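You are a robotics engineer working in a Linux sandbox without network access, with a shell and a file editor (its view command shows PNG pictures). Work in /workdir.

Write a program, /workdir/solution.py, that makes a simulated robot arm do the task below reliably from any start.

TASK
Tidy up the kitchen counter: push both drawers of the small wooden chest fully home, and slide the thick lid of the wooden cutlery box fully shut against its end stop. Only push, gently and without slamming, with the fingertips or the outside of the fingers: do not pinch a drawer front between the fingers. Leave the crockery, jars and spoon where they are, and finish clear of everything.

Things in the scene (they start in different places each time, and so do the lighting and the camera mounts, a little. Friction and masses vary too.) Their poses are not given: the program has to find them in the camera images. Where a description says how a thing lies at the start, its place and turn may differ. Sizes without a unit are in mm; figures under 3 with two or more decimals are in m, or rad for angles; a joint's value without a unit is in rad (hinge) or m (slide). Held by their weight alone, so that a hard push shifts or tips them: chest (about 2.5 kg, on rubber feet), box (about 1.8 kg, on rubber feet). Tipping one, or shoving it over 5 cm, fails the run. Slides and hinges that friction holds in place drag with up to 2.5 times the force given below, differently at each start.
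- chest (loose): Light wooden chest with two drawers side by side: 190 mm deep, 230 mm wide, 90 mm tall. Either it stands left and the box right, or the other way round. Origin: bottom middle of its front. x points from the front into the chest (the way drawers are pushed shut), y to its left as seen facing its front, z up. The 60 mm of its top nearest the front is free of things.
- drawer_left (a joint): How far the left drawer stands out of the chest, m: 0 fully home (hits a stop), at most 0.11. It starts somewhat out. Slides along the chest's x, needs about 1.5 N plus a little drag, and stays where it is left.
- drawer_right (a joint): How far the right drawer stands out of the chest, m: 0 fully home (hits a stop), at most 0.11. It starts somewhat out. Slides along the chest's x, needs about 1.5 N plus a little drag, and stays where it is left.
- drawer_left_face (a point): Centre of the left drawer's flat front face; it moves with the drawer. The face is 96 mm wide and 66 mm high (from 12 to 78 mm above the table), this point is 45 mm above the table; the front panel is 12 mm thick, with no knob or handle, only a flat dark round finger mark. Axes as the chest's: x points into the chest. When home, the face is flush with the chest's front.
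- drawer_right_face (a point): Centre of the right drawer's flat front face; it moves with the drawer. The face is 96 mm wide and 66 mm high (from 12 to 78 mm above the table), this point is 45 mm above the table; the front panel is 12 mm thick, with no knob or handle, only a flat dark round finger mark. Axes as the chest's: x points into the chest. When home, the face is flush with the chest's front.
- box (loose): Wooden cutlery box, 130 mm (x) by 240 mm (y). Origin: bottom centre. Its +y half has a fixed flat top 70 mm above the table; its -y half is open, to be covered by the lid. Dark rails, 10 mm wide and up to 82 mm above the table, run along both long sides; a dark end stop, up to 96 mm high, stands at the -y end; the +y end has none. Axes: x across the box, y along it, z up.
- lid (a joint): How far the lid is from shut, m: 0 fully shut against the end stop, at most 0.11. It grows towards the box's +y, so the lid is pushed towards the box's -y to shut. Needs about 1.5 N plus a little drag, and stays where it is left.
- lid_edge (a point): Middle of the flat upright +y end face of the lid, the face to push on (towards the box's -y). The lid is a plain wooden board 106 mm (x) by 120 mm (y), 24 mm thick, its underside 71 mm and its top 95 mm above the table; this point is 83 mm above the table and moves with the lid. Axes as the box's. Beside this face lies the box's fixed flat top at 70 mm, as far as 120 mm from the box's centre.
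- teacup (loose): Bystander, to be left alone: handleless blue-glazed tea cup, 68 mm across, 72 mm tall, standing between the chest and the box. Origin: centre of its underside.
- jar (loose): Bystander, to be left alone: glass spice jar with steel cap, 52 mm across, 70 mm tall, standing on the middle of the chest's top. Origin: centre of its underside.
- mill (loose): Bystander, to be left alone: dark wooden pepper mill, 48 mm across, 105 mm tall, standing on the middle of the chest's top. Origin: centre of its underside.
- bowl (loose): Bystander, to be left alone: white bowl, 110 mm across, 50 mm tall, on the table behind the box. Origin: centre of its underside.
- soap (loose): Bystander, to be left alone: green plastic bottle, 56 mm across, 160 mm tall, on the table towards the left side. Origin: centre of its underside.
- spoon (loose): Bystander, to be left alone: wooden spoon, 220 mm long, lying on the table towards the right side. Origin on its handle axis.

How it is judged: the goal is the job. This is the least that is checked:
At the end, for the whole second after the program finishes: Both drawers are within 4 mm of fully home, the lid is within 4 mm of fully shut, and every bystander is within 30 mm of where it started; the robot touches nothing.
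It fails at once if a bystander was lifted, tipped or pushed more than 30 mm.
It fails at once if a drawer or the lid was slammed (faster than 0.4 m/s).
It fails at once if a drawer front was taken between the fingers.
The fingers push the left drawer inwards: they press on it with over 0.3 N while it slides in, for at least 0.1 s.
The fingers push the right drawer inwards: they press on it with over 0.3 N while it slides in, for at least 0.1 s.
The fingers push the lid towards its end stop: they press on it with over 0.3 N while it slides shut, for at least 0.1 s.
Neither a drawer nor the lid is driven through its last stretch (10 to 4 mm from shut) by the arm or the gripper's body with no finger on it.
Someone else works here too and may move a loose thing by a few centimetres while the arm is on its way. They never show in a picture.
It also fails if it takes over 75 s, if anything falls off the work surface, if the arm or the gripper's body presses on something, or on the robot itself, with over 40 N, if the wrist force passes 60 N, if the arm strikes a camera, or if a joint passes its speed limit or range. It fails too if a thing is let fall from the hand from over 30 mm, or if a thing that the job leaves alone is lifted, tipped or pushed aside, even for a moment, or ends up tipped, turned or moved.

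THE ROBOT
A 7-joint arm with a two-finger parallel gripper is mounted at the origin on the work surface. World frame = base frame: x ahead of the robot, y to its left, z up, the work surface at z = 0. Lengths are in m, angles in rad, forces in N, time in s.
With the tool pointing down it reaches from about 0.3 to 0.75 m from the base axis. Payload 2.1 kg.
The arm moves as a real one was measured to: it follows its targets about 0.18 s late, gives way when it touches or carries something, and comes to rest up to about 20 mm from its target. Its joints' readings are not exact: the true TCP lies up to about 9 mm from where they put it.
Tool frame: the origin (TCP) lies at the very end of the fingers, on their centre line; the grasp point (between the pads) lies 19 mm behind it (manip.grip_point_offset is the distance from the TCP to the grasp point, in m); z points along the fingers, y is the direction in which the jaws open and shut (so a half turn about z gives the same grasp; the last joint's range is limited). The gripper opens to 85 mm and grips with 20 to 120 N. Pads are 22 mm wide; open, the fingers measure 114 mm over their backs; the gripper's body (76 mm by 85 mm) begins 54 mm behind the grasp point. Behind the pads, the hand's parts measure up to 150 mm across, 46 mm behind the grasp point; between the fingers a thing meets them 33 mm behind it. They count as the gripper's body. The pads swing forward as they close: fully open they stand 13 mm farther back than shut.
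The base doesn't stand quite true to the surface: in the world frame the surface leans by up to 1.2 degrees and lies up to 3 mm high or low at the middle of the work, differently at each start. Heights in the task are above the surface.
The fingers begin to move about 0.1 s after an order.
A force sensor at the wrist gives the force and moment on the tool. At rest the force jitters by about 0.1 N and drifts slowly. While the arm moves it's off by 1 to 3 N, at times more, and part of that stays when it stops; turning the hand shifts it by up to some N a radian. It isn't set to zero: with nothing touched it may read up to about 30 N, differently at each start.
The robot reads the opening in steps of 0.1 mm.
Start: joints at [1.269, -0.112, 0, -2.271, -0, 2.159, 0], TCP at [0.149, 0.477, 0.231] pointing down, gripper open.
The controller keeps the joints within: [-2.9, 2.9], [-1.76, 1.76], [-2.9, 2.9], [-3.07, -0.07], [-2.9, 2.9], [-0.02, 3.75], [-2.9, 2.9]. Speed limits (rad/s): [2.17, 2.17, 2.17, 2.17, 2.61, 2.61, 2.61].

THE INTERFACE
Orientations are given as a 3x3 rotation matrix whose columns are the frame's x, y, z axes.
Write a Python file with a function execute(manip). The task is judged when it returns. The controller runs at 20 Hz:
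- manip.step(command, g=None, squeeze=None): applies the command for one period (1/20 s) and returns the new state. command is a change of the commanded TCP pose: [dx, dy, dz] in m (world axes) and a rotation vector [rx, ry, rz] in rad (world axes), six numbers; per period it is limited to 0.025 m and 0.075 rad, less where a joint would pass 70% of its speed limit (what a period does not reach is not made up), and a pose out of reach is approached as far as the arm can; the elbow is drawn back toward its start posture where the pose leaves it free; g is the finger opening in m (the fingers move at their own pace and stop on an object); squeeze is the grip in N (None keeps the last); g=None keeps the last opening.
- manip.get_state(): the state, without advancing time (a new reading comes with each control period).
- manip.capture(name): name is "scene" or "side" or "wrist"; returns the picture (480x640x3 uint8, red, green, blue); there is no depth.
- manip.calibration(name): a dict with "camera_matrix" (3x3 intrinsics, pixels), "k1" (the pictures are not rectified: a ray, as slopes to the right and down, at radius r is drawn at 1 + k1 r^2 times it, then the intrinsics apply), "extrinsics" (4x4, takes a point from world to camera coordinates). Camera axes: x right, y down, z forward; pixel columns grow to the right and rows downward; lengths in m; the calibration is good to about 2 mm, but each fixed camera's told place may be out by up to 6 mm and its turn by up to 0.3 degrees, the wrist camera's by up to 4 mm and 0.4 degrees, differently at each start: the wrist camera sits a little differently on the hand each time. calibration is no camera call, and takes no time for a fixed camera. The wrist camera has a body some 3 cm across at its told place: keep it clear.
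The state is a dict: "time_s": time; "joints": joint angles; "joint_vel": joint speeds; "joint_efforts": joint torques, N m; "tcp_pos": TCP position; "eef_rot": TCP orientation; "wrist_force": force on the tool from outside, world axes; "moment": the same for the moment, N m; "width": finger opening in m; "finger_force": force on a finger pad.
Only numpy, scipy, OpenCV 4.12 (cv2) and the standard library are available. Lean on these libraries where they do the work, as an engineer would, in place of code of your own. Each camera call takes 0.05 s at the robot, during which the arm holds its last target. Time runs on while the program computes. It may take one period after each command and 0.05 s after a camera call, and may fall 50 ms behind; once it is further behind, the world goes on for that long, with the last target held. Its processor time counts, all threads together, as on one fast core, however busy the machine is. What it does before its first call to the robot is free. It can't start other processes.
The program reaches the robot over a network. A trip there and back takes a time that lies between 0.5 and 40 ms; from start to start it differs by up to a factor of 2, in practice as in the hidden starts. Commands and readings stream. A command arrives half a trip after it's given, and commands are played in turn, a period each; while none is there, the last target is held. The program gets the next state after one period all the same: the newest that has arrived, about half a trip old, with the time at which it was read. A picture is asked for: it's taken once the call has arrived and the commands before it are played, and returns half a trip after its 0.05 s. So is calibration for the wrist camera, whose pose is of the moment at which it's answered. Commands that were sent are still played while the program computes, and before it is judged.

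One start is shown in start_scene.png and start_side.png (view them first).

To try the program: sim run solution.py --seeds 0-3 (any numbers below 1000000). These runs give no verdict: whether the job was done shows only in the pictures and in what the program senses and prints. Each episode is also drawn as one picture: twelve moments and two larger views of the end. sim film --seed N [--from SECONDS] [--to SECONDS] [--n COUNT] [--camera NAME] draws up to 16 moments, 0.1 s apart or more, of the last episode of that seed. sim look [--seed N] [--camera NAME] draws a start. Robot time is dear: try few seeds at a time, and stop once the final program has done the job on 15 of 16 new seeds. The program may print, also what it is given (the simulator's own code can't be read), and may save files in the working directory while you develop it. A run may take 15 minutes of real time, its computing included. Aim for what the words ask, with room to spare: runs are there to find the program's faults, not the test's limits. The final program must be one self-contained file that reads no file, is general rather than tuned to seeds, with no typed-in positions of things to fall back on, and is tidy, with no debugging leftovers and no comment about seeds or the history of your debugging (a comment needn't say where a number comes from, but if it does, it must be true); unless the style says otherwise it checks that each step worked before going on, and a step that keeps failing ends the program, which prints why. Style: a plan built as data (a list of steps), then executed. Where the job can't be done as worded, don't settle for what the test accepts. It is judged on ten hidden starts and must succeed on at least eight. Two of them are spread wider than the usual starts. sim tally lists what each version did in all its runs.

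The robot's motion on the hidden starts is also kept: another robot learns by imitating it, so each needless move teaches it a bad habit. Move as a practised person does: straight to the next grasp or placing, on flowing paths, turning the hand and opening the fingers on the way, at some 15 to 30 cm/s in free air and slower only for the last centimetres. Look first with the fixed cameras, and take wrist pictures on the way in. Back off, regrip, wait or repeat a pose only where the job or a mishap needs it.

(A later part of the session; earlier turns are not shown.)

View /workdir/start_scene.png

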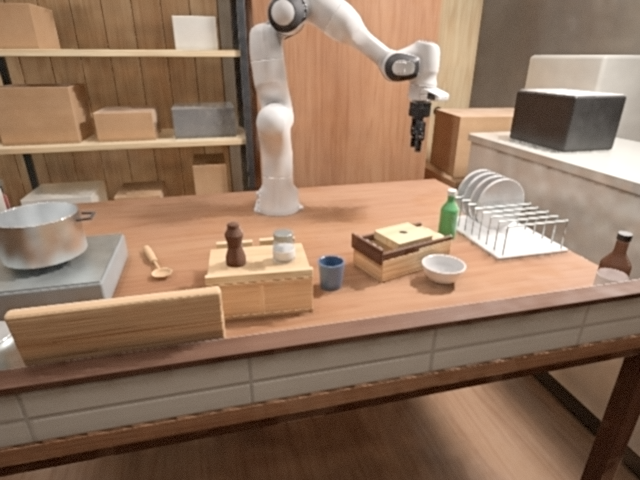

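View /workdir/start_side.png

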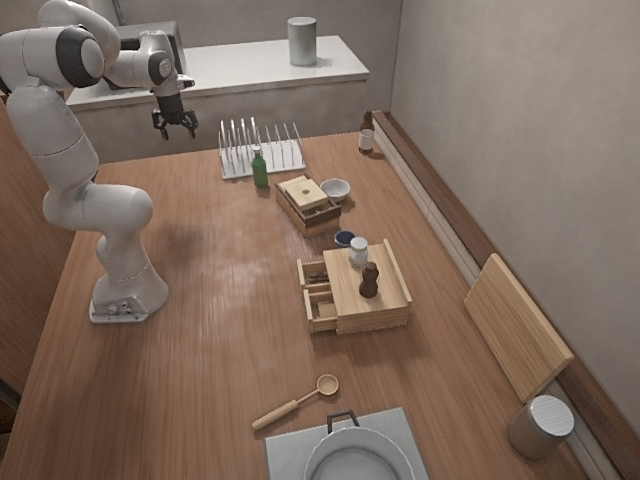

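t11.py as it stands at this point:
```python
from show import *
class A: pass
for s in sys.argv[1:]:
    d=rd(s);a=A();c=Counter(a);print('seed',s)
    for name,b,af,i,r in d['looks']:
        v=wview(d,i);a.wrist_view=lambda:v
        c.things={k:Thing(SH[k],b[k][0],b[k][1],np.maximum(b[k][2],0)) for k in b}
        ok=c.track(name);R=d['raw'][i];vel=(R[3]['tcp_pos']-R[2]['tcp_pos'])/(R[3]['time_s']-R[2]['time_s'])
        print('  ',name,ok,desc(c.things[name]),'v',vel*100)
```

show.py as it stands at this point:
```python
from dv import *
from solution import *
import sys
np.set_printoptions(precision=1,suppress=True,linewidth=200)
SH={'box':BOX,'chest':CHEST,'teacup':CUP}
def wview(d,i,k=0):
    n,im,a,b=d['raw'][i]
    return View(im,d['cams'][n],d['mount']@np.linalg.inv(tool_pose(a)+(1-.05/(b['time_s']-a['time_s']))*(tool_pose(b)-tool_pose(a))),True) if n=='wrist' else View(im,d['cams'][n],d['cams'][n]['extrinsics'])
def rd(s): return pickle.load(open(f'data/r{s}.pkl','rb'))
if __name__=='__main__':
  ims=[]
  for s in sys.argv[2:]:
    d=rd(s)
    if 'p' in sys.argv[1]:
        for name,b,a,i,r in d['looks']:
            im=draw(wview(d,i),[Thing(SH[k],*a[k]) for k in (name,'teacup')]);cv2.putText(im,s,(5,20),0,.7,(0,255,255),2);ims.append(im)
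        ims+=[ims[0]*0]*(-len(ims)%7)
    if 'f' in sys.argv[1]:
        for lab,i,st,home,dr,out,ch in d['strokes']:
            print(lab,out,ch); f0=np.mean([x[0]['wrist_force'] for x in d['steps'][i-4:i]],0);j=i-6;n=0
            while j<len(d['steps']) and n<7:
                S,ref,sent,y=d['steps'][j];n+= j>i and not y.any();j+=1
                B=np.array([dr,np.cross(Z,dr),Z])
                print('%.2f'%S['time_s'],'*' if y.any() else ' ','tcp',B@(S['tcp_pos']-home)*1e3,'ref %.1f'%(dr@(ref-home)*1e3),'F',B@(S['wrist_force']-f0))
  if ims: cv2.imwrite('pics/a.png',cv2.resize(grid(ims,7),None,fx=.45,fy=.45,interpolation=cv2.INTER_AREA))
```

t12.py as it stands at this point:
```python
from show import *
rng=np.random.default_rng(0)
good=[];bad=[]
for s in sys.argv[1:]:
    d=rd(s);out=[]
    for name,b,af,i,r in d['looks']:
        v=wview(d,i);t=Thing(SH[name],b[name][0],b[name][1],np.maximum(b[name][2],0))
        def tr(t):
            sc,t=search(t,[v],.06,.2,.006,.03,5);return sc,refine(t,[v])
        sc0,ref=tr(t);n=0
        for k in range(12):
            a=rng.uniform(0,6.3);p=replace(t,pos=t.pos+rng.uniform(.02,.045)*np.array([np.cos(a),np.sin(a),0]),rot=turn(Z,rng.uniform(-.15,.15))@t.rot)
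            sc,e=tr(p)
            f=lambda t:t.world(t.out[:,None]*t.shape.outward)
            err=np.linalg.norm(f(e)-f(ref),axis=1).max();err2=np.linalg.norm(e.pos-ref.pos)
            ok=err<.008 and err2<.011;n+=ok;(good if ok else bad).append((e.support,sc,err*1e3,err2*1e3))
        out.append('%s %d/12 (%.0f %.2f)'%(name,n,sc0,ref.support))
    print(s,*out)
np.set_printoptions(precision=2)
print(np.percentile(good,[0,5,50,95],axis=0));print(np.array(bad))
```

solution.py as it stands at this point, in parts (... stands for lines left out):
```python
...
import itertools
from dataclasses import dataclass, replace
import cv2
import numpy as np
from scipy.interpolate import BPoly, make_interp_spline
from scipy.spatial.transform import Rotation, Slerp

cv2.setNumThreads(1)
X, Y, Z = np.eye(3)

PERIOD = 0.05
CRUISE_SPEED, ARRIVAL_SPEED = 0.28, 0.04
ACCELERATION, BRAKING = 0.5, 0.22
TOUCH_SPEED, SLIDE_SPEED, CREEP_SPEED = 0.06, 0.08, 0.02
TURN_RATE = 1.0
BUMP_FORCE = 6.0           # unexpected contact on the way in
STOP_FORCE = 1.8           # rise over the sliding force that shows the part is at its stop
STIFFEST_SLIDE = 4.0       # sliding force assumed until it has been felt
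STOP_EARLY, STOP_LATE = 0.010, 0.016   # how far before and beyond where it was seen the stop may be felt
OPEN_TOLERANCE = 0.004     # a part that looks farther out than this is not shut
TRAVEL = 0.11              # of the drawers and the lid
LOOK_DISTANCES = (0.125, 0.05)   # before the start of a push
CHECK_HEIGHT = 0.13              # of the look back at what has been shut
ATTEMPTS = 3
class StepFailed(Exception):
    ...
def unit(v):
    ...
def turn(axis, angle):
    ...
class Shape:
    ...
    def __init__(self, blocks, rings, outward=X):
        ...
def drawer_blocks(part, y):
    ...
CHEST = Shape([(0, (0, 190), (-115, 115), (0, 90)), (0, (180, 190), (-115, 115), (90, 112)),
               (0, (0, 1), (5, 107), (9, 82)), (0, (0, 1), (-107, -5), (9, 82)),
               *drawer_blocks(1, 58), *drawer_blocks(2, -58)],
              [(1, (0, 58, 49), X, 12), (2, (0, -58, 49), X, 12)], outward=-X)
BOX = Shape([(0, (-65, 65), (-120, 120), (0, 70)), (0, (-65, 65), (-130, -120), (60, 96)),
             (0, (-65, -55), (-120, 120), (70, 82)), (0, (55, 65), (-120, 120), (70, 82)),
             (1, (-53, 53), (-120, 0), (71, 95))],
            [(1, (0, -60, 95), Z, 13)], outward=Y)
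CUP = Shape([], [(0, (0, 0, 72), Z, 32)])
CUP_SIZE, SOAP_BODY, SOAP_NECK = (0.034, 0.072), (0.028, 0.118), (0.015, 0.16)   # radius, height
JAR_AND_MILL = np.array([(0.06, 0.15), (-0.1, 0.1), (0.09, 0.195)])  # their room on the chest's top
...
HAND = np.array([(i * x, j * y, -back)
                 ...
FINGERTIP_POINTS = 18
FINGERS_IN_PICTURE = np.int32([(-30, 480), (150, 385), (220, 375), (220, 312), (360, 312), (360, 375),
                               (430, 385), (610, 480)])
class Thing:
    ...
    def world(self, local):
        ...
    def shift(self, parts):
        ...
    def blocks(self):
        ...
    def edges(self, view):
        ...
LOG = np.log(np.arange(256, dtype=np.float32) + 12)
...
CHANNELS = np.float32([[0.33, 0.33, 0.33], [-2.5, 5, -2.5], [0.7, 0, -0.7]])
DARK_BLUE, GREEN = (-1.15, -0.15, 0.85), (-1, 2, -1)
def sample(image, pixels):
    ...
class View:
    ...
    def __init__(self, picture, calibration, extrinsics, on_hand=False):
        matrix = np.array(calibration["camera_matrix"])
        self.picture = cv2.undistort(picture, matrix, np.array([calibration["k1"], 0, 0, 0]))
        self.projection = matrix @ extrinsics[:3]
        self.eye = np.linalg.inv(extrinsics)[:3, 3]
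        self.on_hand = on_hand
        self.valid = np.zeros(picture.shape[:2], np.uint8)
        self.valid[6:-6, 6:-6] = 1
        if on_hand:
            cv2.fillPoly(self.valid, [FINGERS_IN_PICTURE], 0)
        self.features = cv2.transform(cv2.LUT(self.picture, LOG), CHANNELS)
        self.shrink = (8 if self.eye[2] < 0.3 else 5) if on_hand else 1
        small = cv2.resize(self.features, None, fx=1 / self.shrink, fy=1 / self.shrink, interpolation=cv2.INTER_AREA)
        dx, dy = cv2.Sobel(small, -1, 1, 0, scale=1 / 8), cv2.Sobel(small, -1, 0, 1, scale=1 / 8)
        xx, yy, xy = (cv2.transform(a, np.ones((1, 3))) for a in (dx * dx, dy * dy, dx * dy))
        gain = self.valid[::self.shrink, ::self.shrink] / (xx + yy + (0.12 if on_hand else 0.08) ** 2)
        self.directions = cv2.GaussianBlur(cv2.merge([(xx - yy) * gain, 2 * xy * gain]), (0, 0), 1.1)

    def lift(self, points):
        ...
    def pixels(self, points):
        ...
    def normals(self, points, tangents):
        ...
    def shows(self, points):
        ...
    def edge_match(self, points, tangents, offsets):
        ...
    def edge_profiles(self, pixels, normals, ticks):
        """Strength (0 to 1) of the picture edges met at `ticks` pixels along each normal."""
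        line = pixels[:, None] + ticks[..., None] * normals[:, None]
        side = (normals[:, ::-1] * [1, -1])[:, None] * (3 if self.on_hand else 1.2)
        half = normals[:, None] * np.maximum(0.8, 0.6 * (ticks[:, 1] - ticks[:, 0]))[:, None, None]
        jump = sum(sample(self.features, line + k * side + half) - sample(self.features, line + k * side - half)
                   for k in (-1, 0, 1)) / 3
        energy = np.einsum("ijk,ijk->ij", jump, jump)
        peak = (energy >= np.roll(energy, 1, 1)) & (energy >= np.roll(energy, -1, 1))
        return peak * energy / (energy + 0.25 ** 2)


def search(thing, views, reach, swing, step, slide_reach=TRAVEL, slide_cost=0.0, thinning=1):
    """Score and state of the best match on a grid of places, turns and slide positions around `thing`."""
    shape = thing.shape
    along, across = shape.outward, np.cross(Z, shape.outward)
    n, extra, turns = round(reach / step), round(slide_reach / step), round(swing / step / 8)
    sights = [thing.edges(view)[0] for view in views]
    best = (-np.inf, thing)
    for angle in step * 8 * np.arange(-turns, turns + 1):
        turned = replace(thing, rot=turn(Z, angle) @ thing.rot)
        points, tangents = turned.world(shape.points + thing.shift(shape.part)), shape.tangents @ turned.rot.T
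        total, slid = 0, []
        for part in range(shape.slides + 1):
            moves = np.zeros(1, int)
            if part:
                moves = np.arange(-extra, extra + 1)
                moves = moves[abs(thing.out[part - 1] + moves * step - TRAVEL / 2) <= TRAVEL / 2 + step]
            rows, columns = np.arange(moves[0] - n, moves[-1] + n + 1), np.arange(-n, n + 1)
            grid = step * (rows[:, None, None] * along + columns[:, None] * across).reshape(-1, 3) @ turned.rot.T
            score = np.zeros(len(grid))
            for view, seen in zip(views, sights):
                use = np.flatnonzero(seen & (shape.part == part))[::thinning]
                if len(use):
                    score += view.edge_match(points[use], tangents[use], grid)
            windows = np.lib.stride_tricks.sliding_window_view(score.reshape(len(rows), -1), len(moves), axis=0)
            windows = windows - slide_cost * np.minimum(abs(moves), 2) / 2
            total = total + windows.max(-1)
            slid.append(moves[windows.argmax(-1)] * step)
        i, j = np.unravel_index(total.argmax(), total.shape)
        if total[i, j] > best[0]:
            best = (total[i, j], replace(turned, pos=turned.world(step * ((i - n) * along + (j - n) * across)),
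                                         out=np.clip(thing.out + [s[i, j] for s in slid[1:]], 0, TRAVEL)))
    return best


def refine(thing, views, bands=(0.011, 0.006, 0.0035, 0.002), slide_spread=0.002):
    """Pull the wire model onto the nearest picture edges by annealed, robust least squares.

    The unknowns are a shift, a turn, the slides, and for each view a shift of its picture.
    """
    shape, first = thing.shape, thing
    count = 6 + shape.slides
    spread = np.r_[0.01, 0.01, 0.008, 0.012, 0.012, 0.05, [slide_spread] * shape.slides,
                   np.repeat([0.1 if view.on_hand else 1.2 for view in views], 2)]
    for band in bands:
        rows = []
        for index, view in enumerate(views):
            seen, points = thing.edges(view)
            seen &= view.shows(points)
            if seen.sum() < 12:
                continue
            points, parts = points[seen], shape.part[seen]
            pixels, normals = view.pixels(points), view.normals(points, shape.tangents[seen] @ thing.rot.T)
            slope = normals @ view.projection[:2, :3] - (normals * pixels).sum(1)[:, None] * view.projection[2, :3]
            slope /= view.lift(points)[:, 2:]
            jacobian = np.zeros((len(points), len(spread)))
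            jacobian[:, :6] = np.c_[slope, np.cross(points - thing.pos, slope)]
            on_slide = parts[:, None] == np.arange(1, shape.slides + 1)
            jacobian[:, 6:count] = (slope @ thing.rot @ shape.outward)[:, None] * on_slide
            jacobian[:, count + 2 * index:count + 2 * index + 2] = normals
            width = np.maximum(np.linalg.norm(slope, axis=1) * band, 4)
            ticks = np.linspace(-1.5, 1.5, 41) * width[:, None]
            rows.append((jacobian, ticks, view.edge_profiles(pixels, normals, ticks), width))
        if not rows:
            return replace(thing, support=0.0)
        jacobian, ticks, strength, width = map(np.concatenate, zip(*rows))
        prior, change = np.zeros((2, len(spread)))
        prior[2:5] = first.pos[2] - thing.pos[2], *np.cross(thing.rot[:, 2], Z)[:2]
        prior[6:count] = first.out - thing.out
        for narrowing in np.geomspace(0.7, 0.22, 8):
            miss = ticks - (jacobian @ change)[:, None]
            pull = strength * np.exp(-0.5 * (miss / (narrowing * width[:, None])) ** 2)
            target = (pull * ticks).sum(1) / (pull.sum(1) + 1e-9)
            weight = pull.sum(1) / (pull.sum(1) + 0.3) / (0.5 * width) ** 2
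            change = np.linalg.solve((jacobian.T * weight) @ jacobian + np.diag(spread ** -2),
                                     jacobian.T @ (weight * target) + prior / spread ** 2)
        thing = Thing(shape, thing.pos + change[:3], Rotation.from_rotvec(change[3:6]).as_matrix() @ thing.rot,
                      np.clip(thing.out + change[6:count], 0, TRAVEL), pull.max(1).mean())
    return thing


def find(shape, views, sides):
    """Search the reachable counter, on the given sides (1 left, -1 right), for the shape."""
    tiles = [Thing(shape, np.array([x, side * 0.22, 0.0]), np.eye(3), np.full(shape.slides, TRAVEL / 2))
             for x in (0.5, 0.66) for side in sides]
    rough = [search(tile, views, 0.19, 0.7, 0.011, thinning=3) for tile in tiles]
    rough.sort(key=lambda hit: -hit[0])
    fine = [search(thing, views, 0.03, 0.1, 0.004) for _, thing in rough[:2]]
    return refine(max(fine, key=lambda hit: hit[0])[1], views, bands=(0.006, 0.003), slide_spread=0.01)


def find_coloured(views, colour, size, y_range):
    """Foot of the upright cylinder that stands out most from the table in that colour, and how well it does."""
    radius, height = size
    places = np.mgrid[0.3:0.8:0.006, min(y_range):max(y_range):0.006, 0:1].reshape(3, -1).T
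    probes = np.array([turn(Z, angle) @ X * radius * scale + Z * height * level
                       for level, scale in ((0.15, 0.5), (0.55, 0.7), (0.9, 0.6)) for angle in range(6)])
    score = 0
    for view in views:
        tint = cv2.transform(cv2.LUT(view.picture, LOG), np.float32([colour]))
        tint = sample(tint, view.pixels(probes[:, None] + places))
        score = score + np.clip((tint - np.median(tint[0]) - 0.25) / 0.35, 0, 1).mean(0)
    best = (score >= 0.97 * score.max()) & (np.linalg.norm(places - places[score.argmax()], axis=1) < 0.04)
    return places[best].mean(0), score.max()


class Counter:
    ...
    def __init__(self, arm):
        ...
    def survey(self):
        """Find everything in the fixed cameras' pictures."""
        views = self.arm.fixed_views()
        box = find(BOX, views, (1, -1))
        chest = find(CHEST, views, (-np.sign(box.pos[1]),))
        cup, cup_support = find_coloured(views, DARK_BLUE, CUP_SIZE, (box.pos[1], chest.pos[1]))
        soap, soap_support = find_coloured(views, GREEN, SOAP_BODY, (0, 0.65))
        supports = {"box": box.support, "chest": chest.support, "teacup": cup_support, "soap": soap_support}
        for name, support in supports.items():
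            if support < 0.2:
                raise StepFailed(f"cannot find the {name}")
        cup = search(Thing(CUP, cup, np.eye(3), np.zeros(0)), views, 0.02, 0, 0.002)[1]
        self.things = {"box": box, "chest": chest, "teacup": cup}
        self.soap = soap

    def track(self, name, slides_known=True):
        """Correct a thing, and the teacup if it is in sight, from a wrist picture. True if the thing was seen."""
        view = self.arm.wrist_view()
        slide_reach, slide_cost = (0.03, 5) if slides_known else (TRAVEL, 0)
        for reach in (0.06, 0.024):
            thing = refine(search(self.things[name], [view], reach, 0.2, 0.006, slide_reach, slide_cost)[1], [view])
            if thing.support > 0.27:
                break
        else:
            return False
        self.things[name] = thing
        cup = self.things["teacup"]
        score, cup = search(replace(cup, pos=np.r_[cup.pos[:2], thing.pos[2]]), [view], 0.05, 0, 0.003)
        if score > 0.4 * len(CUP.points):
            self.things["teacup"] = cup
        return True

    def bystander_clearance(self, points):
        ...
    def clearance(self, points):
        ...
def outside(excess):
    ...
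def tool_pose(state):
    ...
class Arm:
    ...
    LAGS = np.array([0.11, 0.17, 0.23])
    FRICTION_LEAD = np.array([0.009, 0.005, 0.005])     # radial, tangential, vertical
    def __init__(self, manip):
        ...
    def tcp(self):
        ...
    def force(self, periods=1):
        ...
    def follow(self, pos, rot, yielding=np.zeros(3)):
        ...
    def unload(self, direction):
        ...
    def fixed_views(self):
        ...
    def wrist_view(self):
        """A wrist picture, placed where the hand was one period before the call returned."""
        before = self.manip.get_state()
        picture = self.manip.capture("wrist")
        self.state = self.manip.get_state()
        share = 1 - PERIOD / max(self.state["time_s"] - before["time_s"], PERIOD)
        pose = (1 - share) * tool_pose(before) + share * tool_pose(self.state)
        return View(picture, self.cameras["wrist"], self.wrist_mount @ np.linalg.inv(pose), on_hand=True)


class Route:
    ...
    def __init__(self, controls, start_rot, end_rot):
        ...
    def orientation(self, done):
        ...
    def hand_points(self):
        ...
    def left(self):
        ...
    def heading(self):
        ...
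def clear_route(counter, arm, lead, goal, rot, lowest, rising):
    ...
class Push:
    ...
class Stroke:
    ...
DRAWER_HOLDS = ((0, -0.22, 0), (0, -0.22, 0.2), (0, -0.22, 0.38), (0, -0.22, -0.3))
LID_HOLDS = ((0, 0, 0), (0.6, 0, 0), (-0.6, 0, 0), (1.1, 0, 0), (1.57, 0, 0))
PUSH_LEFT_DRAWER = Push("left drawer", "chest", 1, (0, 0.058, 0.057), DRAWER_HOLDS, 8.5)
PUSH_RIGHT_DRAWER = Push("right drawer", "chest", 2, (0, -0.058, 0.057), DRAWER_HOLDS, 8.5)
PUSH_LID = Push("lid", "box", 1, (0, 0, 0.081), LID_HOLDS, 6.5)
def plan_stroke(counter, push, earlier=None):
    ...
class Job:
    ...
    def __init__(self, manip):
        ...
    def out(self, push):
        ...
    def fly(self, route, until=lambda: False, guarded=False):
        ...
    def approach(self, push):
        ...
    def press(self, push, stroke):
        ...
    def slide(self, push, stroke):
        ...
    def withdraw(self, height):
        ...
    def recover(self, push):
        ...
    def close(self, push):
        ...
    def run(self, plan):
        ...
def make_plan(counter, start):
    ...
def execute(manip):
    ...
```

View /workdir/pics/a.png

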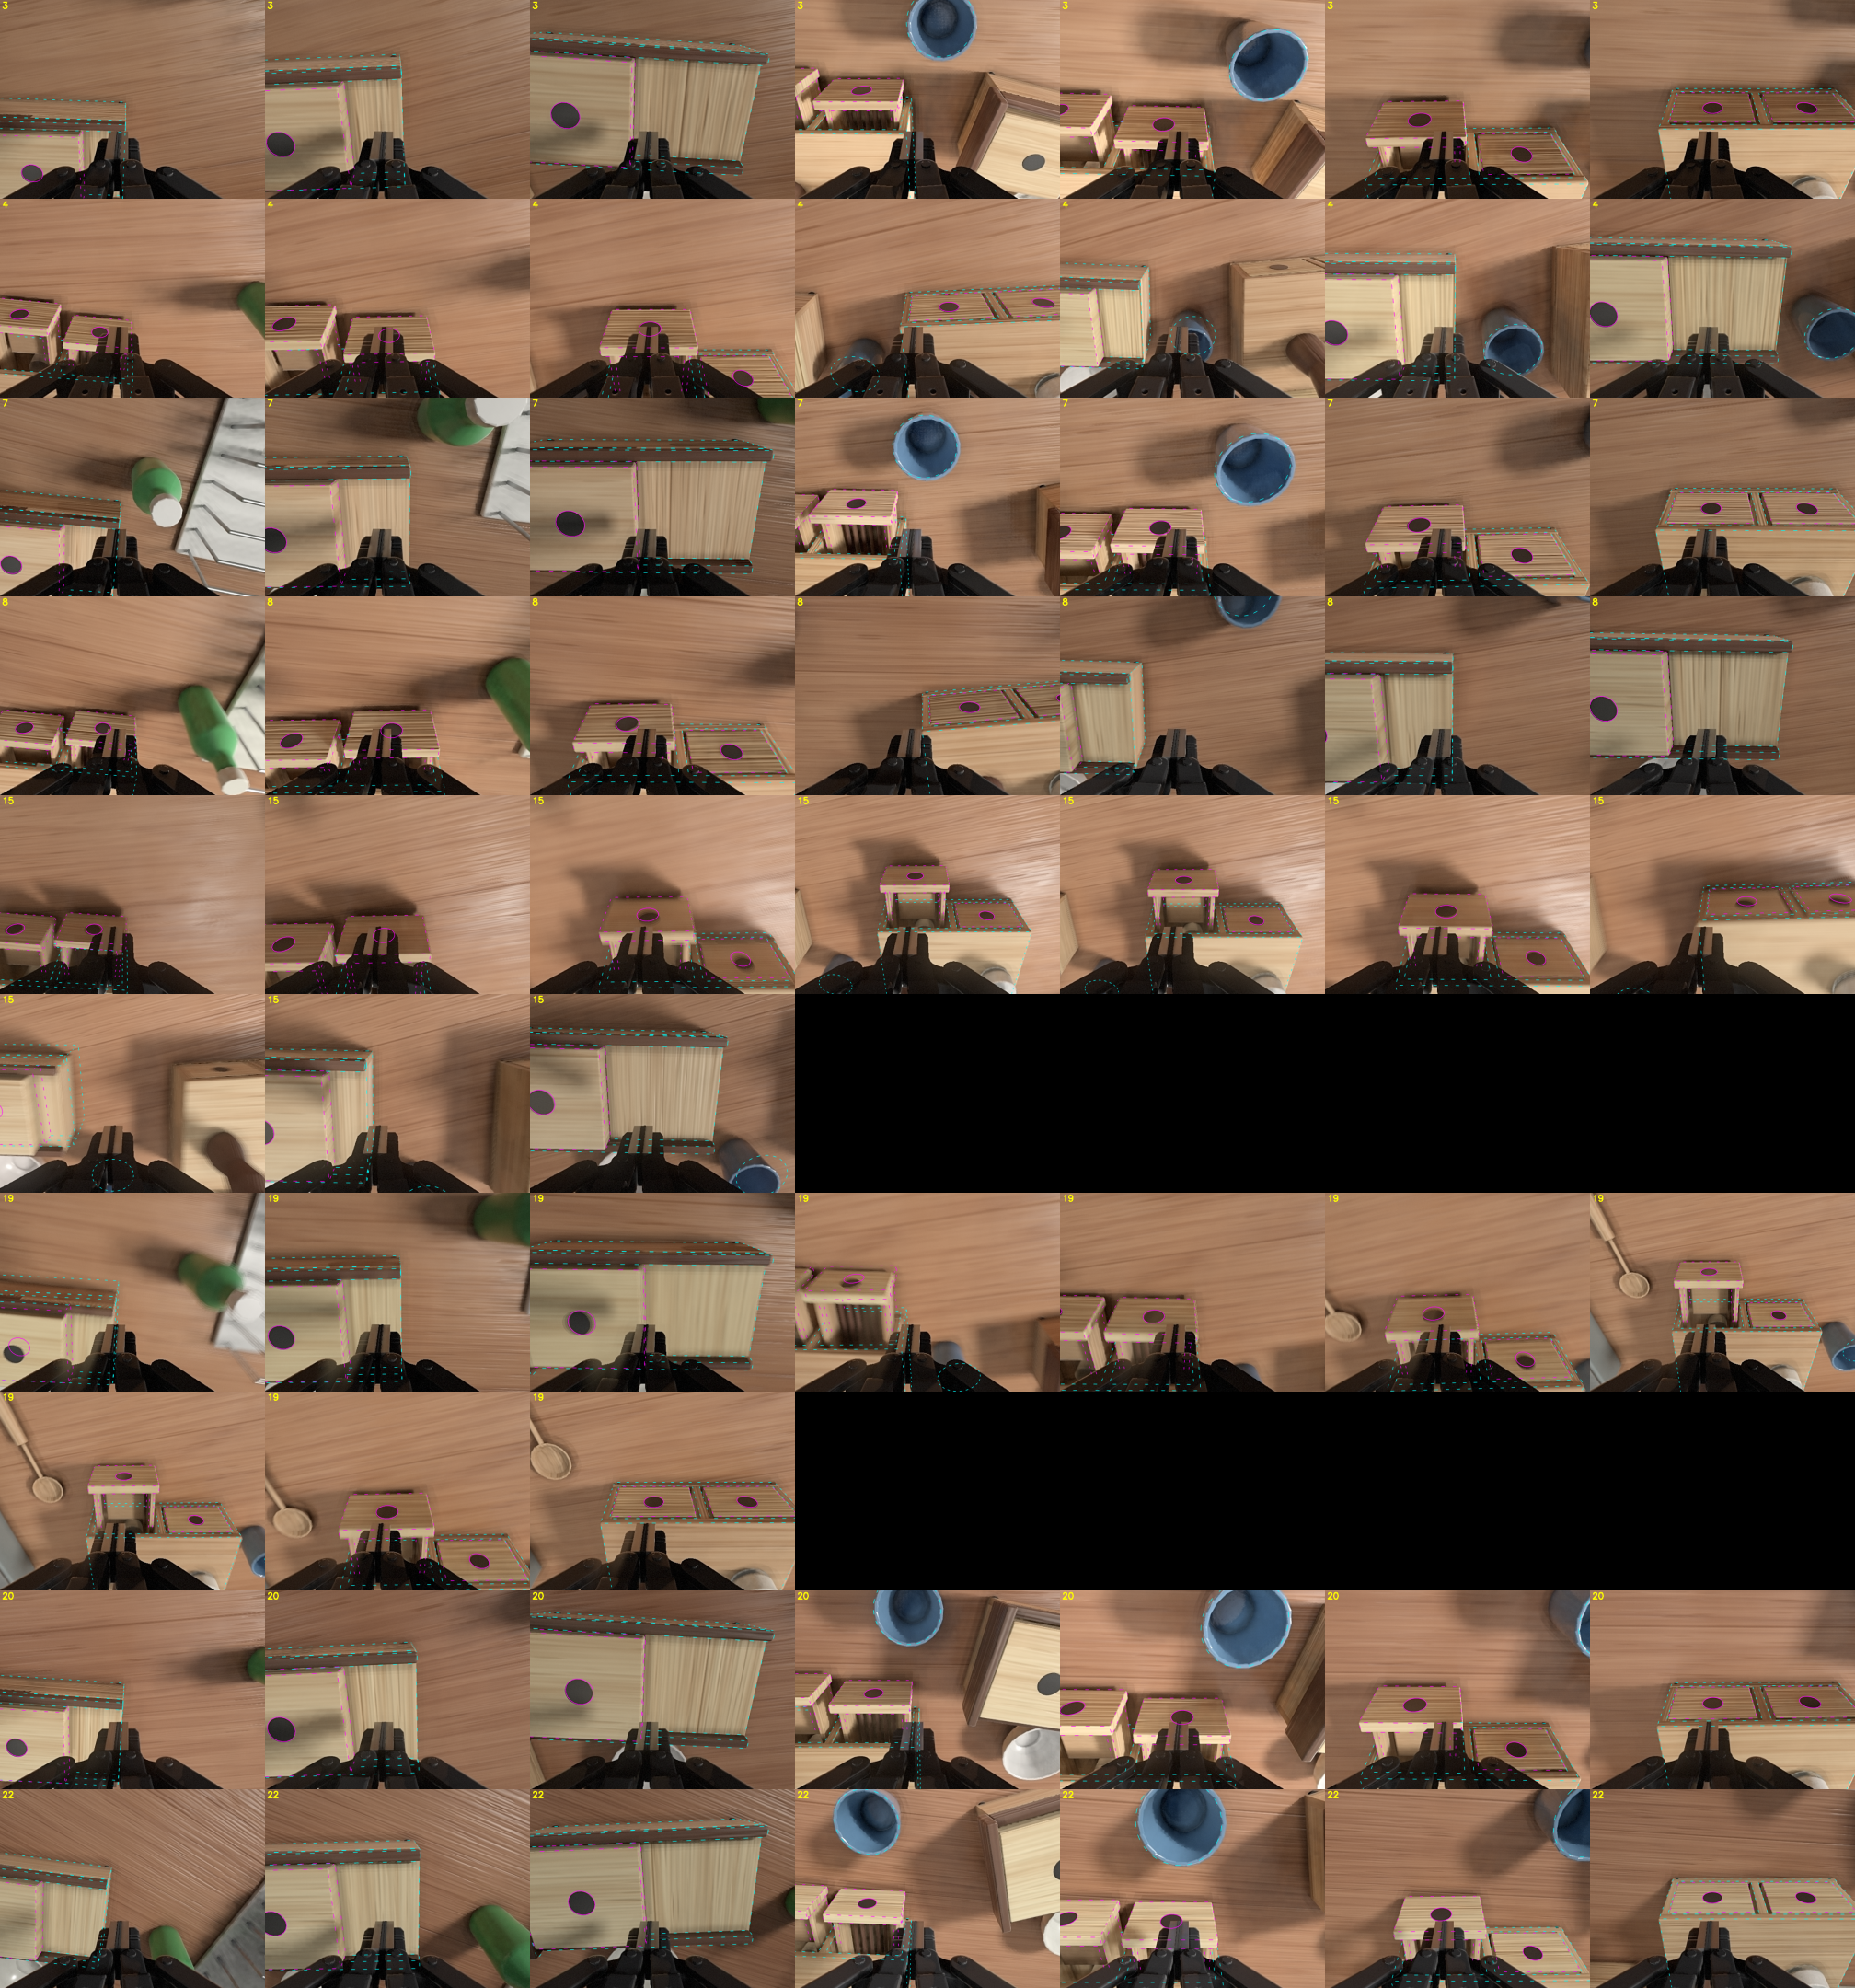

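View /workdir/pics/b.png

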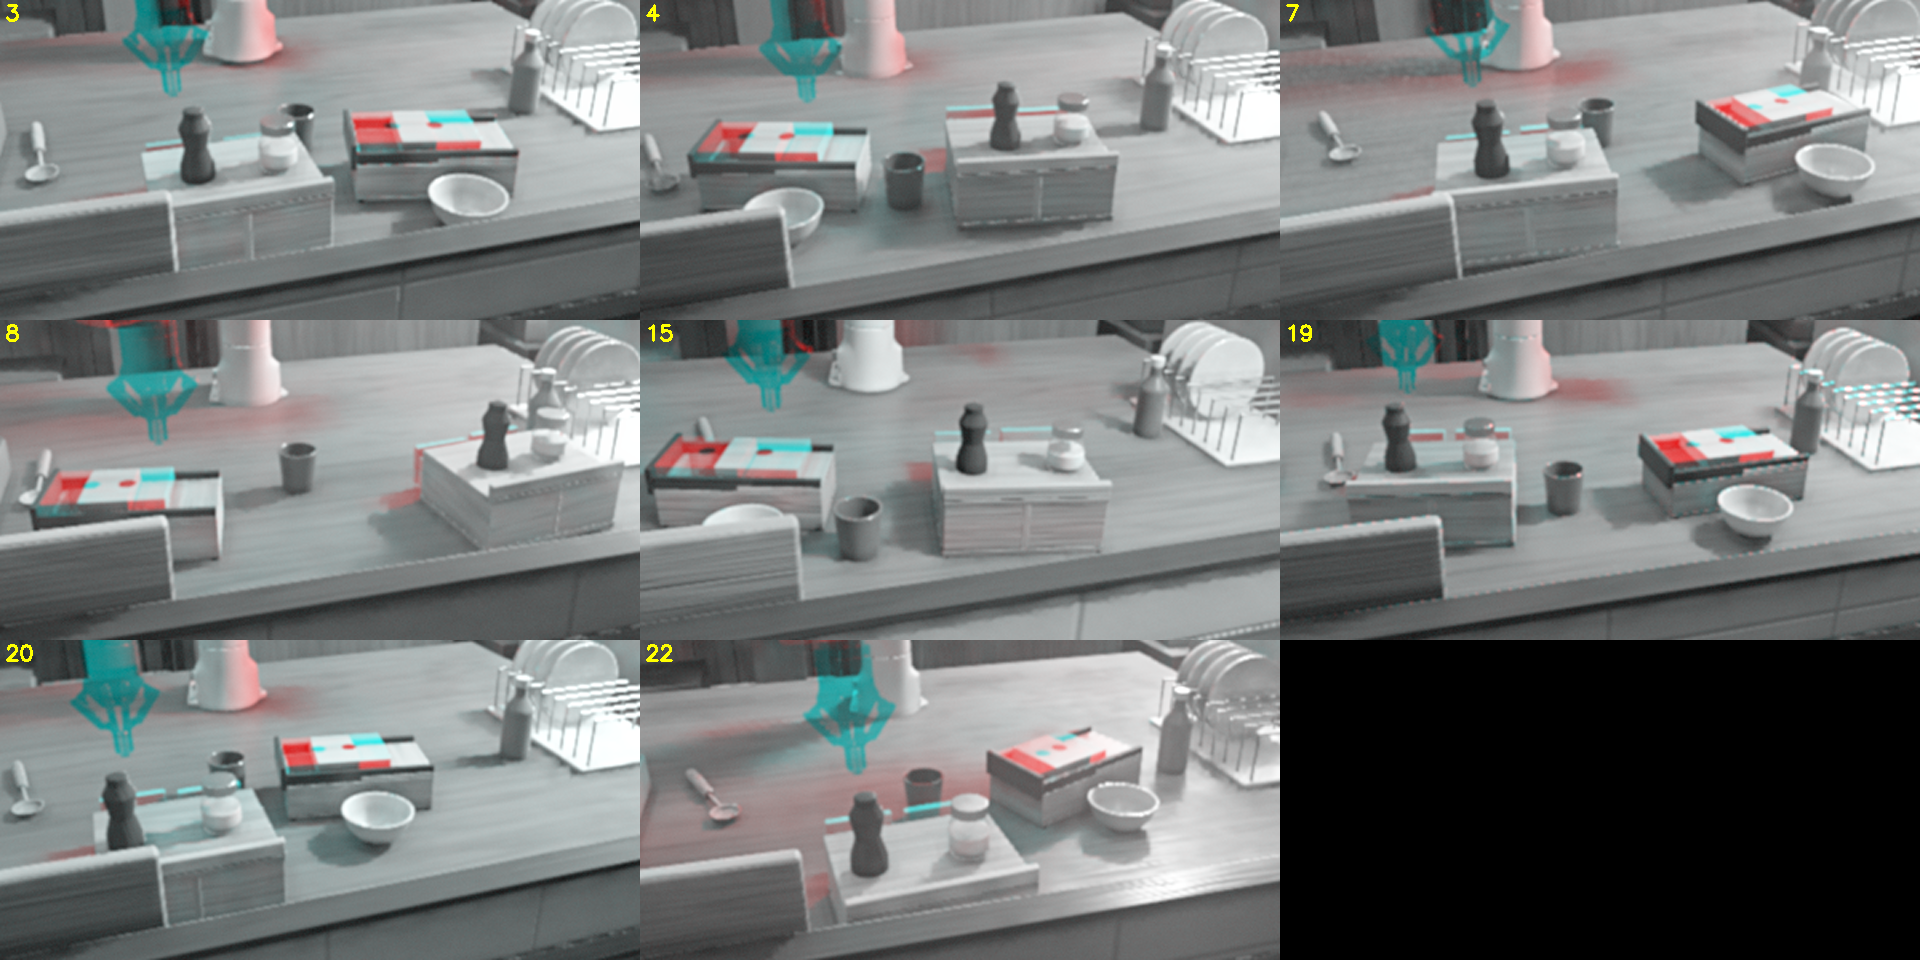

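```bash
cd /workdir; python3 - <<'E'
s=open('solution.py').read()
def rep(a,b):
    global s
    assert a in s,a
    s=s.replace(a,b)
rep("np.maximum(0.8, 0.6 * (ticks[:, 1] - ticks[:, 0]))[:, None, None]","(3.5 if self.on_hand else 0.8)")
rep("        self.shrink = (8","        if on_hand:     # so that sharp pictures and those blurred by motion give like edges\n            self.features = cv2.GaussianBlur(self.features, (0, 0), 1.8)\n        self.shrink = (8")
open('solution.py','w').write(s)
E
export OMP_NUM_THREADS=1; python3 t12.py 0 2 9 13 >o1 & python3 t12.py 15 19 >o2 & python3 t12.py 3 4 7 >o3 & python3 t12.py 8 20 22 > o4; wait; cat o1 o2 o3 o4; python3 t11.py 15 19 8 9
```

```text
0 chest 12/12 (29 0.50) chest 12/12 (29 0.50) chest 12/12 (36 0.37) chest 12/12 (49 0.34) box 12/12 (44 0.51) box 12/12 (43 0.35) box 12/12 (66 0.40)
2 chest 12/12 (41 0.47) chest 12/12 (33 0.61) chest 12/12 (49 0.40) chest 12/12 (50 0.35) box 12/12 (31 0.38) box 9/12 (49 0.46) box 12/12 (85 0.48)
9 box 12/12 (39 0.47) box 12/12 (46 0.51) box 12/12 (81 0.43) chest 11/12 (40 0.45) chest 12/12 (21 0.54) chest 12/12 (46 0.48) chest 12/12 (69 0.43)
13 box 12/12 (48 0.52) box 12/12 (48 0.46) box 12/12 (97 0.40) chest 12/12 (37 0.43) chest 12/12 (26 0.63) chest 12/12 (45 0.49) chest 12/12 (57 0.42)
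[[ 0.33 19.43  0.01  0.01]
 [ 0.35 25.1   0.02  0.02]
 [ 0.46 43.95  0.09  0.08]
 [ 0.62 80.49  0.69  0.71]]
[[  0.22  48.07  76.41  75.57]
 [  0.21  47.57  76.4   75.75]
 [  0.23  48.15  76.44  75.58]
 [  0.27  39.48 116.87 117.6 ]]
15 chest 12/12 (34 0.41) chest 12/12 (25 0.58) chest 12/12 (34 0.21) chest 12/12 (70 0.35) chest 12/12 (68 0.37) chest 12/12 (44 0.36) chest 12/12 (54 0.28) box 12/12 (29 0.28) box 10/12 (34 0.37) box 12/12 (66 0.38)
19 box 12/12 (41 0.30) box 12/12 (49 0.40) box 12/12 (71 0.29) chest 12/12 (40 0.26) chest 12/12 (28 0.44) chest 12/12 (34 0.37) chest 12/12 (73 0.34) chest 12/12 (65 0.34) chest 12/12 (40 0.39) chest 12/12 (70 0.41)
[[ 0.21 19.65  0.01  0.01]
 [ 0.26 26.28  0.04  0.04]
 [ 0.36 41.93  0.14  0.14]
 [ 0.47 71.75  1.69  1.73]]
[[ 0.09 27.32 46.93 44.68]
 [ 0.11 31.86 46.26 44.04]]
3 box 12/12 (37 0.22) box 12/12 (41 0.42) box 12/12 (71 0.43) chest 12/12 (44 0.42) chest 12/12 (33 0.47) chest 12/12 (43 0.38) chest 12/12 (69 0.33)
4 chest 12/12 (48 0.50) chest 12/12 (32 0.53) chest 12/12 (25 0.36) chest 12/12 (51 0.40) box 12/12 (34 0.32) box 12/12 (48 0.39) box 12/12 (73 0.40)
7 box 12/12 (40 0.37) box 7/12 (36 0.39) box 12/12 (74 0.44) chest 12/12 (34 0.41) chest 12/12 (25 0.47) chest 12/12 (40 0.37) chest 12/12 (60 0.38)
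[[ 0.19 22.88  0.01  0.01]
 [ 0.31 24.28  0.02  0.02]
 [ 0.4  41.57  0.08  0.08]
 [ 0.5  68.87  0.5   0.58]]
[[ 0.11 35.66 76.85 76.19]
 [ 0.12 39.92 76.04 74.59]
 [ 0.11 34.11 76.87 76.08]
 [ 0.11 43.09 76.63 76.  ]
 [ 0.11 40.38 76.76 75.89]]
8 chest 12/12 (37 0.56) chest 12/12 (28 0.56) chest 12/12 (36 0.36) chest 12/12 (37 0.36) box 12/12 (30 0.44) box 11/12 (43 0.41) box 12/12 (83 0.45)
20 box 12/12 (41 0.34) box 12/12 (44 0.42) box 12/12 (79 0.45) chest 12/12 (44 0.31) chest 12/12 (34 0.49) chest 12/12 (46 0.43) chest 12/12 (66 0.40)
22 box 12/12 (39 0.37) box 12/12 (53 0.44) box 12/12 (94 0.41) chest 12/12 (34 0.42) chest 12/12 (27 0.51) chest 12/12 (44 0.49) chest 12/12 (73 0.38)
[[ 0.31 26.3   0.01  0.01]
 [ 0.36 28.47  0.02  0.02]
 [ 0.43 41.49  0.12  0.11]
 [ 0.56 80.88  2.37  1.93]]
[[ 0.25 29.92 69.15 68.43]]
seed 15
   chest True [581.8 107.1   1.2] yaw -12.8 tilt [-0.6 -0. ] out [81.7 72.4] sup 0.41 v [ 14.8 -13.6 -15.4]
   chest True [579.8 111.    3.4] yaw -12.4 tilt [-0.7 -0.4] out [82.6 72.5] sup 0.58 v [  7.7  -6.8 -15.8]
   chest False [579.9 110.1   2.4] yaw -12.7 tilt [-0.5 -0.3] out [ 0.  72.3] sup 0.00 v [-12.   -7.5 -18.5]
   chest True [585.7 110.6   8.7] yaw -12.4 tilt [-1.5 -0.4] out [ 0.  73.2] sup 0.35 v [ 0.5 -0.1  7.7]
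   chest True [585.9 110.4   7.6] yaw -12.3 tilt [-1.8 -0.3] out [ 0.  73.3] sup 0.37 v [  0.3   1.1 -14.9]
   chest True [583.6 111.3   6. ] yaw -12.1 tilt [-1.1 -0.3] out [ 0. 74.] sup 0.36 v [  0.3  -1.8 -16.3]
   chest True [586.4 108.1  10.4] yaw -12.4 tilt [-0.2 -0.1] out [0.9 1. ] sup 0.28 v [  3.4 -18.   27.3]
   box True [ 534.9 -290.6    1.2] yaw -16.9 tilt [-1.   0.3] out [84.7] sup 0.28 v [  2.2 -27.6 -14.6]
   box True [ 536.1 -289.2   -3.9] yaw -17.0 tilt [-1.1  0.3] out [83.3] sup 0.37 v [  1.6  -5.2 -14.8]
   box True [ 537.1 -289.     0.3] yaw -17.4 tilt [-1.5  0.2] out [0.] sup 0.38 v [-0.2 -0.2  6.5]
seed 19
   box True [596.9 242.5   7. ] yaw -0.0 tilt [-0.1 -0.3] out [61.] sup 0.30 v [ 23.2  -7.3 -10.3]
   box True [596.2 246.    7.3] yaw 0.8 tilt [-0.7 -0.3] out [61.7] sup 0.40 v [ 10.5  -1.6 -15.7]
   box True [596.5 242.3  12.8] yaw -0.5 tilt [-0.6 -0. ] out [1.8] sup 0.29 v [ -9.1 -22.7  20.3]
   chest False [ 470.3 -201.2   -0.9] yaw -9.5 tilt [-0.2 -0.3] out [78.9 80.3] sup 0.00 v [-12.5 -19.3 -10.6]
   chest True [ 476.6 -214.    -2.7] yaw -12.5 tilt [-0.9  0.1] out [79.1 80. ] sup 0.44 v [ -2.9 -10.4 -13.3]
   chest True [ 479.4 -213.7   -2. ] yaw -11.9 tilt [-0.7 -0.3] out [ 0.  81.6] sup 0.37 v [ -4.1  -5.  -16.5]
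   chest True [ 479.2 -214.5    2.8] yaw -12.1 tilt [-1.1  0.2] out [ 0.  81.1] sup 0.34 v [-0.1 -1.   8.2]
   chest True [ 479.7 -214.4   -1.5] yaw -12.1 tilt [-1.2  0.2] out [ 0.  80.9] sup 0.34 v [  0.7   0.  -18. ]
   chest True [ 481.3 -212.4   -1.8] yaw -11.6 tilt [-1.  -0.1] out [ 0.  82.4] sup 0.39 v [  1.3   1.  -16.7]
   chest True [ 480.9 -210.7    1.3] yaw -11.4 tilt [-1.1 -0.1] out [0.  0.6] sup 0.41 v [-0.9  1.1  7.5]
seed 8
   chest True [595.8 295.9   1.6] yaw 4.1 tilt [-1.  -0.2] out [53.6 41.2] sup 0.56 v [ 19.1  -7.9 -17.8]
   chest True [590.1 298.4   3.3] yaw 4.3 tilt [-0.6 -0.2] out [51.5 38.4] sup 0.56 v [ 11.   -2.  -14.5]
   chest True [592.3 297.8   4.1] yaw 4.0 tilt [-0.1 -0.7] out [ 0.  39.6] sup 0.36 v [ -4.9 -17.9 -13.2]
   chest True [598.6 296.4   6.3] yaw 4.4 tilt [-0.1 -0.2] out [0. 0.] sup 0.36 v [ -0.6 -24.8  20.8]
   box True [ 616.1 -275.8    4. ] yaw -11.3 tilt [-0.9  0.4] out [50.6] sup 0.44 v [  4.7 -24.8  -7.7]
   box True [ 616.8 -275.1    4.3] yaw -11.2 tilt [-0.7  0.2] out [51.1] sup 0.41 v [  2.9 -12.9 -12.3]
   box True [ 617.7 -274.6    5.6] yaw -11.2 tilt [-0.6  0.3] out [0.] sup 0.45 v [-1.3  0.5  6.2]
seed 9
   box True [554.1 254.2  -2.1] yaw 23.0 tilt [-0.6  0. ] out [39.5] sup 0.47 v [ 21.7  -9.5 -10.9]
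   box True [550.3 258.2   2.8] yaw 23.4 tilt [-0.4 -0.1] out [38.4] sup 0.51 v [ 10.4  -3.5 -15.1]
   box True [552.9 254.7   5.2] yaw 23.2 tilt [-0.4  0.1] out [0.] sup 0.43 v [  2.5 -24.9  22. ]
   chest True [ 639.7 -178.     3.4] yaw 5.2 tilt [-0.1  0.1] out [53.7 55.5] sup 0.45 v [ -0.2 -22.1 -11.3]
   chest True [ 634.4 -177.     5.7] yaw 5.3 tilt [-0.3  0.3] out [47.9 51. ] sup 0.54 v [  0.9 -13.1 -15.2]
   chest True [ 642.3 -177.4    3.9] yaw 4.6 tilt [-0.5  0.5] out [ 0.1 55.8] sup 0.48 v [-10.4 -16.1 -11.5]
   chest True [ 644.3 -175.6    4.3] yaw 5.0 tilt [-0.7  0.4] out [0.7 0.7] sup 0.43 v [-1.3  0.2  6.9]
```

```bash
cd /workdir; python3 - <<'E'
s=open('solution.py').read()
def rep(a,b):
    global s
    assert a in s,a
    s=s.replace(a,b)
def cut(a,b,new):
    global s
    i=s.index(a);j=s.index(b,i) if b else len(s)
    s=s[:i]+new+s[j:]
rep('"""Score and state of the best match on a grid of places, turns and slide positions around `thing`."""','"""Yield (score, state) of distinct matches, best first, on a grid of places, turns and slides around `thing`."""')
rep("    best = (-np.inf, thing)\n","    rots, totals, slides = [], [], []\n")
cut("        i, j = np.unravel_index(total.argmax()","def refine",'''        rots.append(turned.rot)
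        totals.append(total)
        slides.append(slid[1:])
    totals, apart = np.array(totals), round(0.018 / step)
    while True:
        k, i, j = np.unravel_index(totals.argmax(), totals.shape)
        pos = thing.pos + rots[k] @ (step * ((i - n) * along + (j - n) * across))
        yield totals[k, i, j], Thing(shape, pos, rots[k], np.clip(thing.out + [s[i, j] for s in slides[k]], 0, TRAVEL))
        totals[:, max(i - apart, 0):i + apart + 1, max(j - apart, 0):j + apart + 1] = -np.inf


''')
cut("    rough = [search","def find_coloured",'''    rough = [hit for tile in tiles for hit in itertools.islice(search(tile, views, 0.19, 0.7, 0.011, thinning=3), 2)]
    rough.sort(key=lambda hit: -hit[0])
    fine = [next(search(thing, views, 0.024, 0.1, 0.004)) for _, thing in rough[:4]]
    return refine(max(fine, key=lambda hit: hit[0])[1], views, bands=(0.006, 0.003), slide_spread=0.01)


''')
rep("cup = search(Thing(CUP, cup, np.eye(3), np.zeros(0)), views, 0.02, 0, 0.002)[1]","_, cup = next(search(Thing(CUP, cup, np.eye(3), np.zeros(0)), views, 0.02, 0, 0.002))")
cut("        for reach in (0.06","        self.things[name] = thing",'''        hits = list(itertools.islice(search(self.things[name], [view], 0.06, 0.2, 0.006, slide_reach, slide_cost), 3))
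        fits = [refine(hit, [view]) for score, hit in hits if score >= hits[0][0] - 0.2 * abs(hits[0][0])]
        thing = max(fits, key=lambda fit: fit.support)
        if thing.support < 0.17:
            return False
''')
rep("score, cup = search(replace(cup, pos=np.r_[cup.pos[:2], thing.pos[2]]), [view], 0.05, 0, 0.003)","score, cup = next(search(replace(cup, pos=np.r_[cup.pos[:2], thing.pos[2]]), [view], 0.05, 0, 0.003))")
rep("placed where the hand was one period before the call returned","placed where the hand was when it was exposed")
rep("share = 1 - PERIOD / max(","share = 1 - PICTURE_AGE / max(")
rep("PERIOD = 0.05\n","PERIOD = 0.05\nPICTURE_AGE = 0.058        # of a picture, relative to the state read when its call returns\n")
open('solution.py','w').write(s)
s=open('t12.py').read()
s=s.replace("sc,t=search(t,[v],.06,.2,.006,.03,5);return sc,refine(t,[v])","""a=type('A',(),{'wrist_view':lambda s:v})();c=Counter(a);c.things={name:t,'teacup':Thing(CUP,*b['teacup'])};ok=c.track(name);return ok,c.things[name]""")
open('t12.py','w').write(s)
E
sed -i 's/1-.05\//1-.058\//' show.py
export OMP_NUM_THREADS=1; python3 t12.py 0 2 9 13 >o1 & python3 t12.py 15 19 >o2 & python3 t12.py 3 4 7 >o3 & python3 t12.py 8 20 22 > o4; wait; cat o1 o2 o3 o4; python3 t11.py 15 19 7 2| grep -v chest;  python3 show.py f 19 | awk '/drawer|lid/{print;next}{s=$0;sub(/.*F \[/,"",s);sub(/\]/,"",s);split(s,f," ");if(f[1]^2+f[2]^2+f[3]^2>42)print}'
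```

```text
0 chest 12/12 (1 0.51) chest 12/12 (1 0.49) chest 12/12 (1 0.37) chest 12/12 (1 0.33) box 12/12 (1 0.50) box 12/12 (1 0.35) box 12/12 (1 0.40)
2 chest 12/12 (1 0.48) chest 12/12 (1 0.61) chest 12/12 (1 0.40) chest 12/12 (1 0.35) box 12/12 (1 0.39) box 12/12 (1 0.46) box 11/12 (1 0.48)
9 box 12/12 (1 0.47) box 12/12 (1 0.51) box 12/12 (1 0.43) chest 12/12 (1 0.45) chest 12/12 (1 0.55) chest 12/12 (1 0.52) chest 12/12 (1 0.43)
13 box 12/12 (1 0.53) box 12/12 (1 0.46) box 12/12 (1 0.41) chest 12/12 (1 0.43) chest 12/12 (1 0.63) chest 12/12 (1 0.49) chest 12/12 (1 0.42)
[[0.33 1.   0.01 0.01]
 [0.35 1.   0.02 0.02]
 [0.46 1.   0.08 0.08]
 [0.62 1.   1.29 1.32]]
[[ 0.49  1.    2.9  27.14]]
15 chest 12/12 (1 0.41) chest 12/12 (1 0.58) chest 12/12 (1 0.20) chest 12/12 (1 0.35) chest 12/12 (1 0.37) chest 12/12 (1 0.36) chest 12/12 (1 0.28) box 12/12 (1 0.27) box 11/12 (1 0.37) box 12/12 (1 0.38)
19 box 12/12 (1 0.30) box 12/12 (1 0.40) box 12/12 (1 0.30) chest 12/12 (1 0.26) chest 12/12 (1 0.44) chest 12/12 (1 0.37) chest 12/12 (1 0.34) chest 12/12 (1 0.34) chest 12/12 (1 0.40) chest 12/12 (1 0.40)
[[0.19 1.   0.02 0.02]
 [0.26 1.   0.04 0.04]
 [0.36 1.   0.14 0.13]
 [0.46 1.   1.86 2.13]]
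[[ 0.29  1.   26.09  1.31]]
3 box 3/12 (1 0.22) box 12/12 (1 0.42) box 12/12 (1 0.43) chest 12/12 (1 0.42) chest 12/12 (1 0.47) chest 12/12 (1 0.37) chest 12/12 (1 0.33)
4 chest 12/12 (1 0.50) chest 12/12 (1 0.52) chest 12/12 (1 0.35) chest 12/12 (1 0.41) box 12/12 (1 0.31) box 12/12 (1 0.39) box 12/12 (1 0.41)
7 box 12/12 (1 0.37) box 12/12 (1 0.39) box 12/12 (1 0.45) chest 12/12 (1 0.42) chest 12/12 (1 0.46) chest 12/12 (1 0.37) chest 12/12 (1 0.38)
[[0.23 1.   0.01 0.01]
 [0.32 1.   0.03 0.02]
 [0.4  1.   0.09 0.1 ]
 [0.5  1.   0.42 0.53]]
[[ 0.19  1.    9.41  8.46]
 [ 0.29  1.   25.65 26.01]
 [ 0.2   1.    0.64 31.08]
 [ 0.33  1.   43.86 44.69]
 [ 0.34  1.   28.91 29.32]
 [ 0.34  1.   49.48 50.62]
 [ 0.26  1.   23.39 23.7 ]
 [ 0.23  1.    0.67 25.09]
 [ 0.38  1.   29.62 30.  ]]
8 chest 12/12 (1 0.56) chest 12/12 (1 0.57) chest 12/12 (1 0.37) chest 12/12 (1 0.36) box 12/12 (1 0.44) box 12/12 (1 0.43) box 12/12 (1 0.45)
20 box 12/12 (1 0.37) box 12/12 (1 0.42) box 12/12 (1 0.45) chest 12/12 (1 0.31) chest 10/12 (1 0.48) chest 12/12 (1 0.42) chest 12/12 (1 0.39)
22 box 12/12 (1 0.37) box 12/12 (1 0.44) box 12/12 (1 0.41) chest 12/12 (1 0.41) chest 12/12 (1 0.51) chest 12/12 (1 0.49) chest 12/12 (1 0.39)
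[[0.3  1.   0.01 0.01]
 [0.34 1.   0.03 0.03]
 [0.43 1.   0.11 0.11]
 [0.57 1.   2.52 2.63]]
[[ 0.49  1.    1.74 26.16]
 [ 0.49  1.    1.77 26.19]]
seed 15
   box True [ 535.1 -288.4    2.6] yaw -16.9 tilt [-1.   0.3] out [84.8] sup 0.27 v [  2.2 -27.6 -14.6]
   box True [ 535.9 -288.6   -0.5] yaw -17.0 tilt [-1.3  0.4] out [83.8] sup 0.37 v [  1.6  -5.2 -14.8]
   box True [ 537.1 -289.1   -0.2] yaw -17.5 tilt [-1.5  0.3] out [0.] sup 0.38 v [-0.2 -0.2  6.5]
seed 19
   box True [595.8 243.6   7.7] yaw 0.3 tilt [-0.1 -0.3] out [61.] sup 0.30 v [ 23.2  -7.3 -10.3]
   box True [595.4 246.2   8.5] yaw 0.9 tilt [-0.7 -0.3] out [61.6] sup 0.40 v [ 10.5  -1.6 -15.7]
   box True [597.2 244.3  11.1] yaw -0.4 tilt [-0.7 -0.1] out [1.7] sup 0.30 v [ -9.1 -22.7  20.3]
seed 7
   box True [615.5 321.4  11.3] yaw 5.8 tilt [-0.7 -0.1] out [49.3] sup 0.37 v [ 24.5  -3.1 -10.2]
   box True [614.1 322.7  11. ] yaw 6.3 tilt [-0.8  0.2] out [49.1] sup 0.39 v [ 12.   -2.7 -12.8]
   box True [615.1 322.5  15.7] yaw 5.4 tilt [-1.6  0.2] out [0.6] sup 0.45 v [ -2.3 -21.3  22.4]
seed 2
   box True [ 575.7 -190.7    2. ] yaw -25.3 tilt [-1.4  0.2] out [42.] sup 0.39 v [  5.4 -24.6  -9.2]
   box True [ 576.6 -191.    -1. ] yaw -25.3 tilt [-0.9  0.2] out [40.7] sup 0.46 v [  3.4 -11.6 -12.8]
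   box True [ 577.4 -192.3   -0.7] yaw -25.5 tilt [-1.2 -0.1] out [0.] sup 0.48 v [ 0.3 -0.3  7.1]
lid 0.06024852500445821 0
left drawer 0.07891972259454307 0
10.56 * tcp [-1.  -1.1 -1.8] ref 6.2 F [-6.1  1.2  4.9]
10.61 * tcp [-0.9 -1.1 -1.8] ref 7.2 F [-7.2  0.8  5.8]
10.66   tcp [-0.9 -1.1 -1.8] ref -4.1 F [-8.3  0.8  7.2]
10.71   tcp [-1.  -1.2 -1.9] ref -8.3 F [-6.7  1.7  7.1]
right drawer 0.0826600121813264 0
16.67 * tcp [-3.6 -0.3 -0.4] ref 5.3 F [-5.5  1.   3.4]
```

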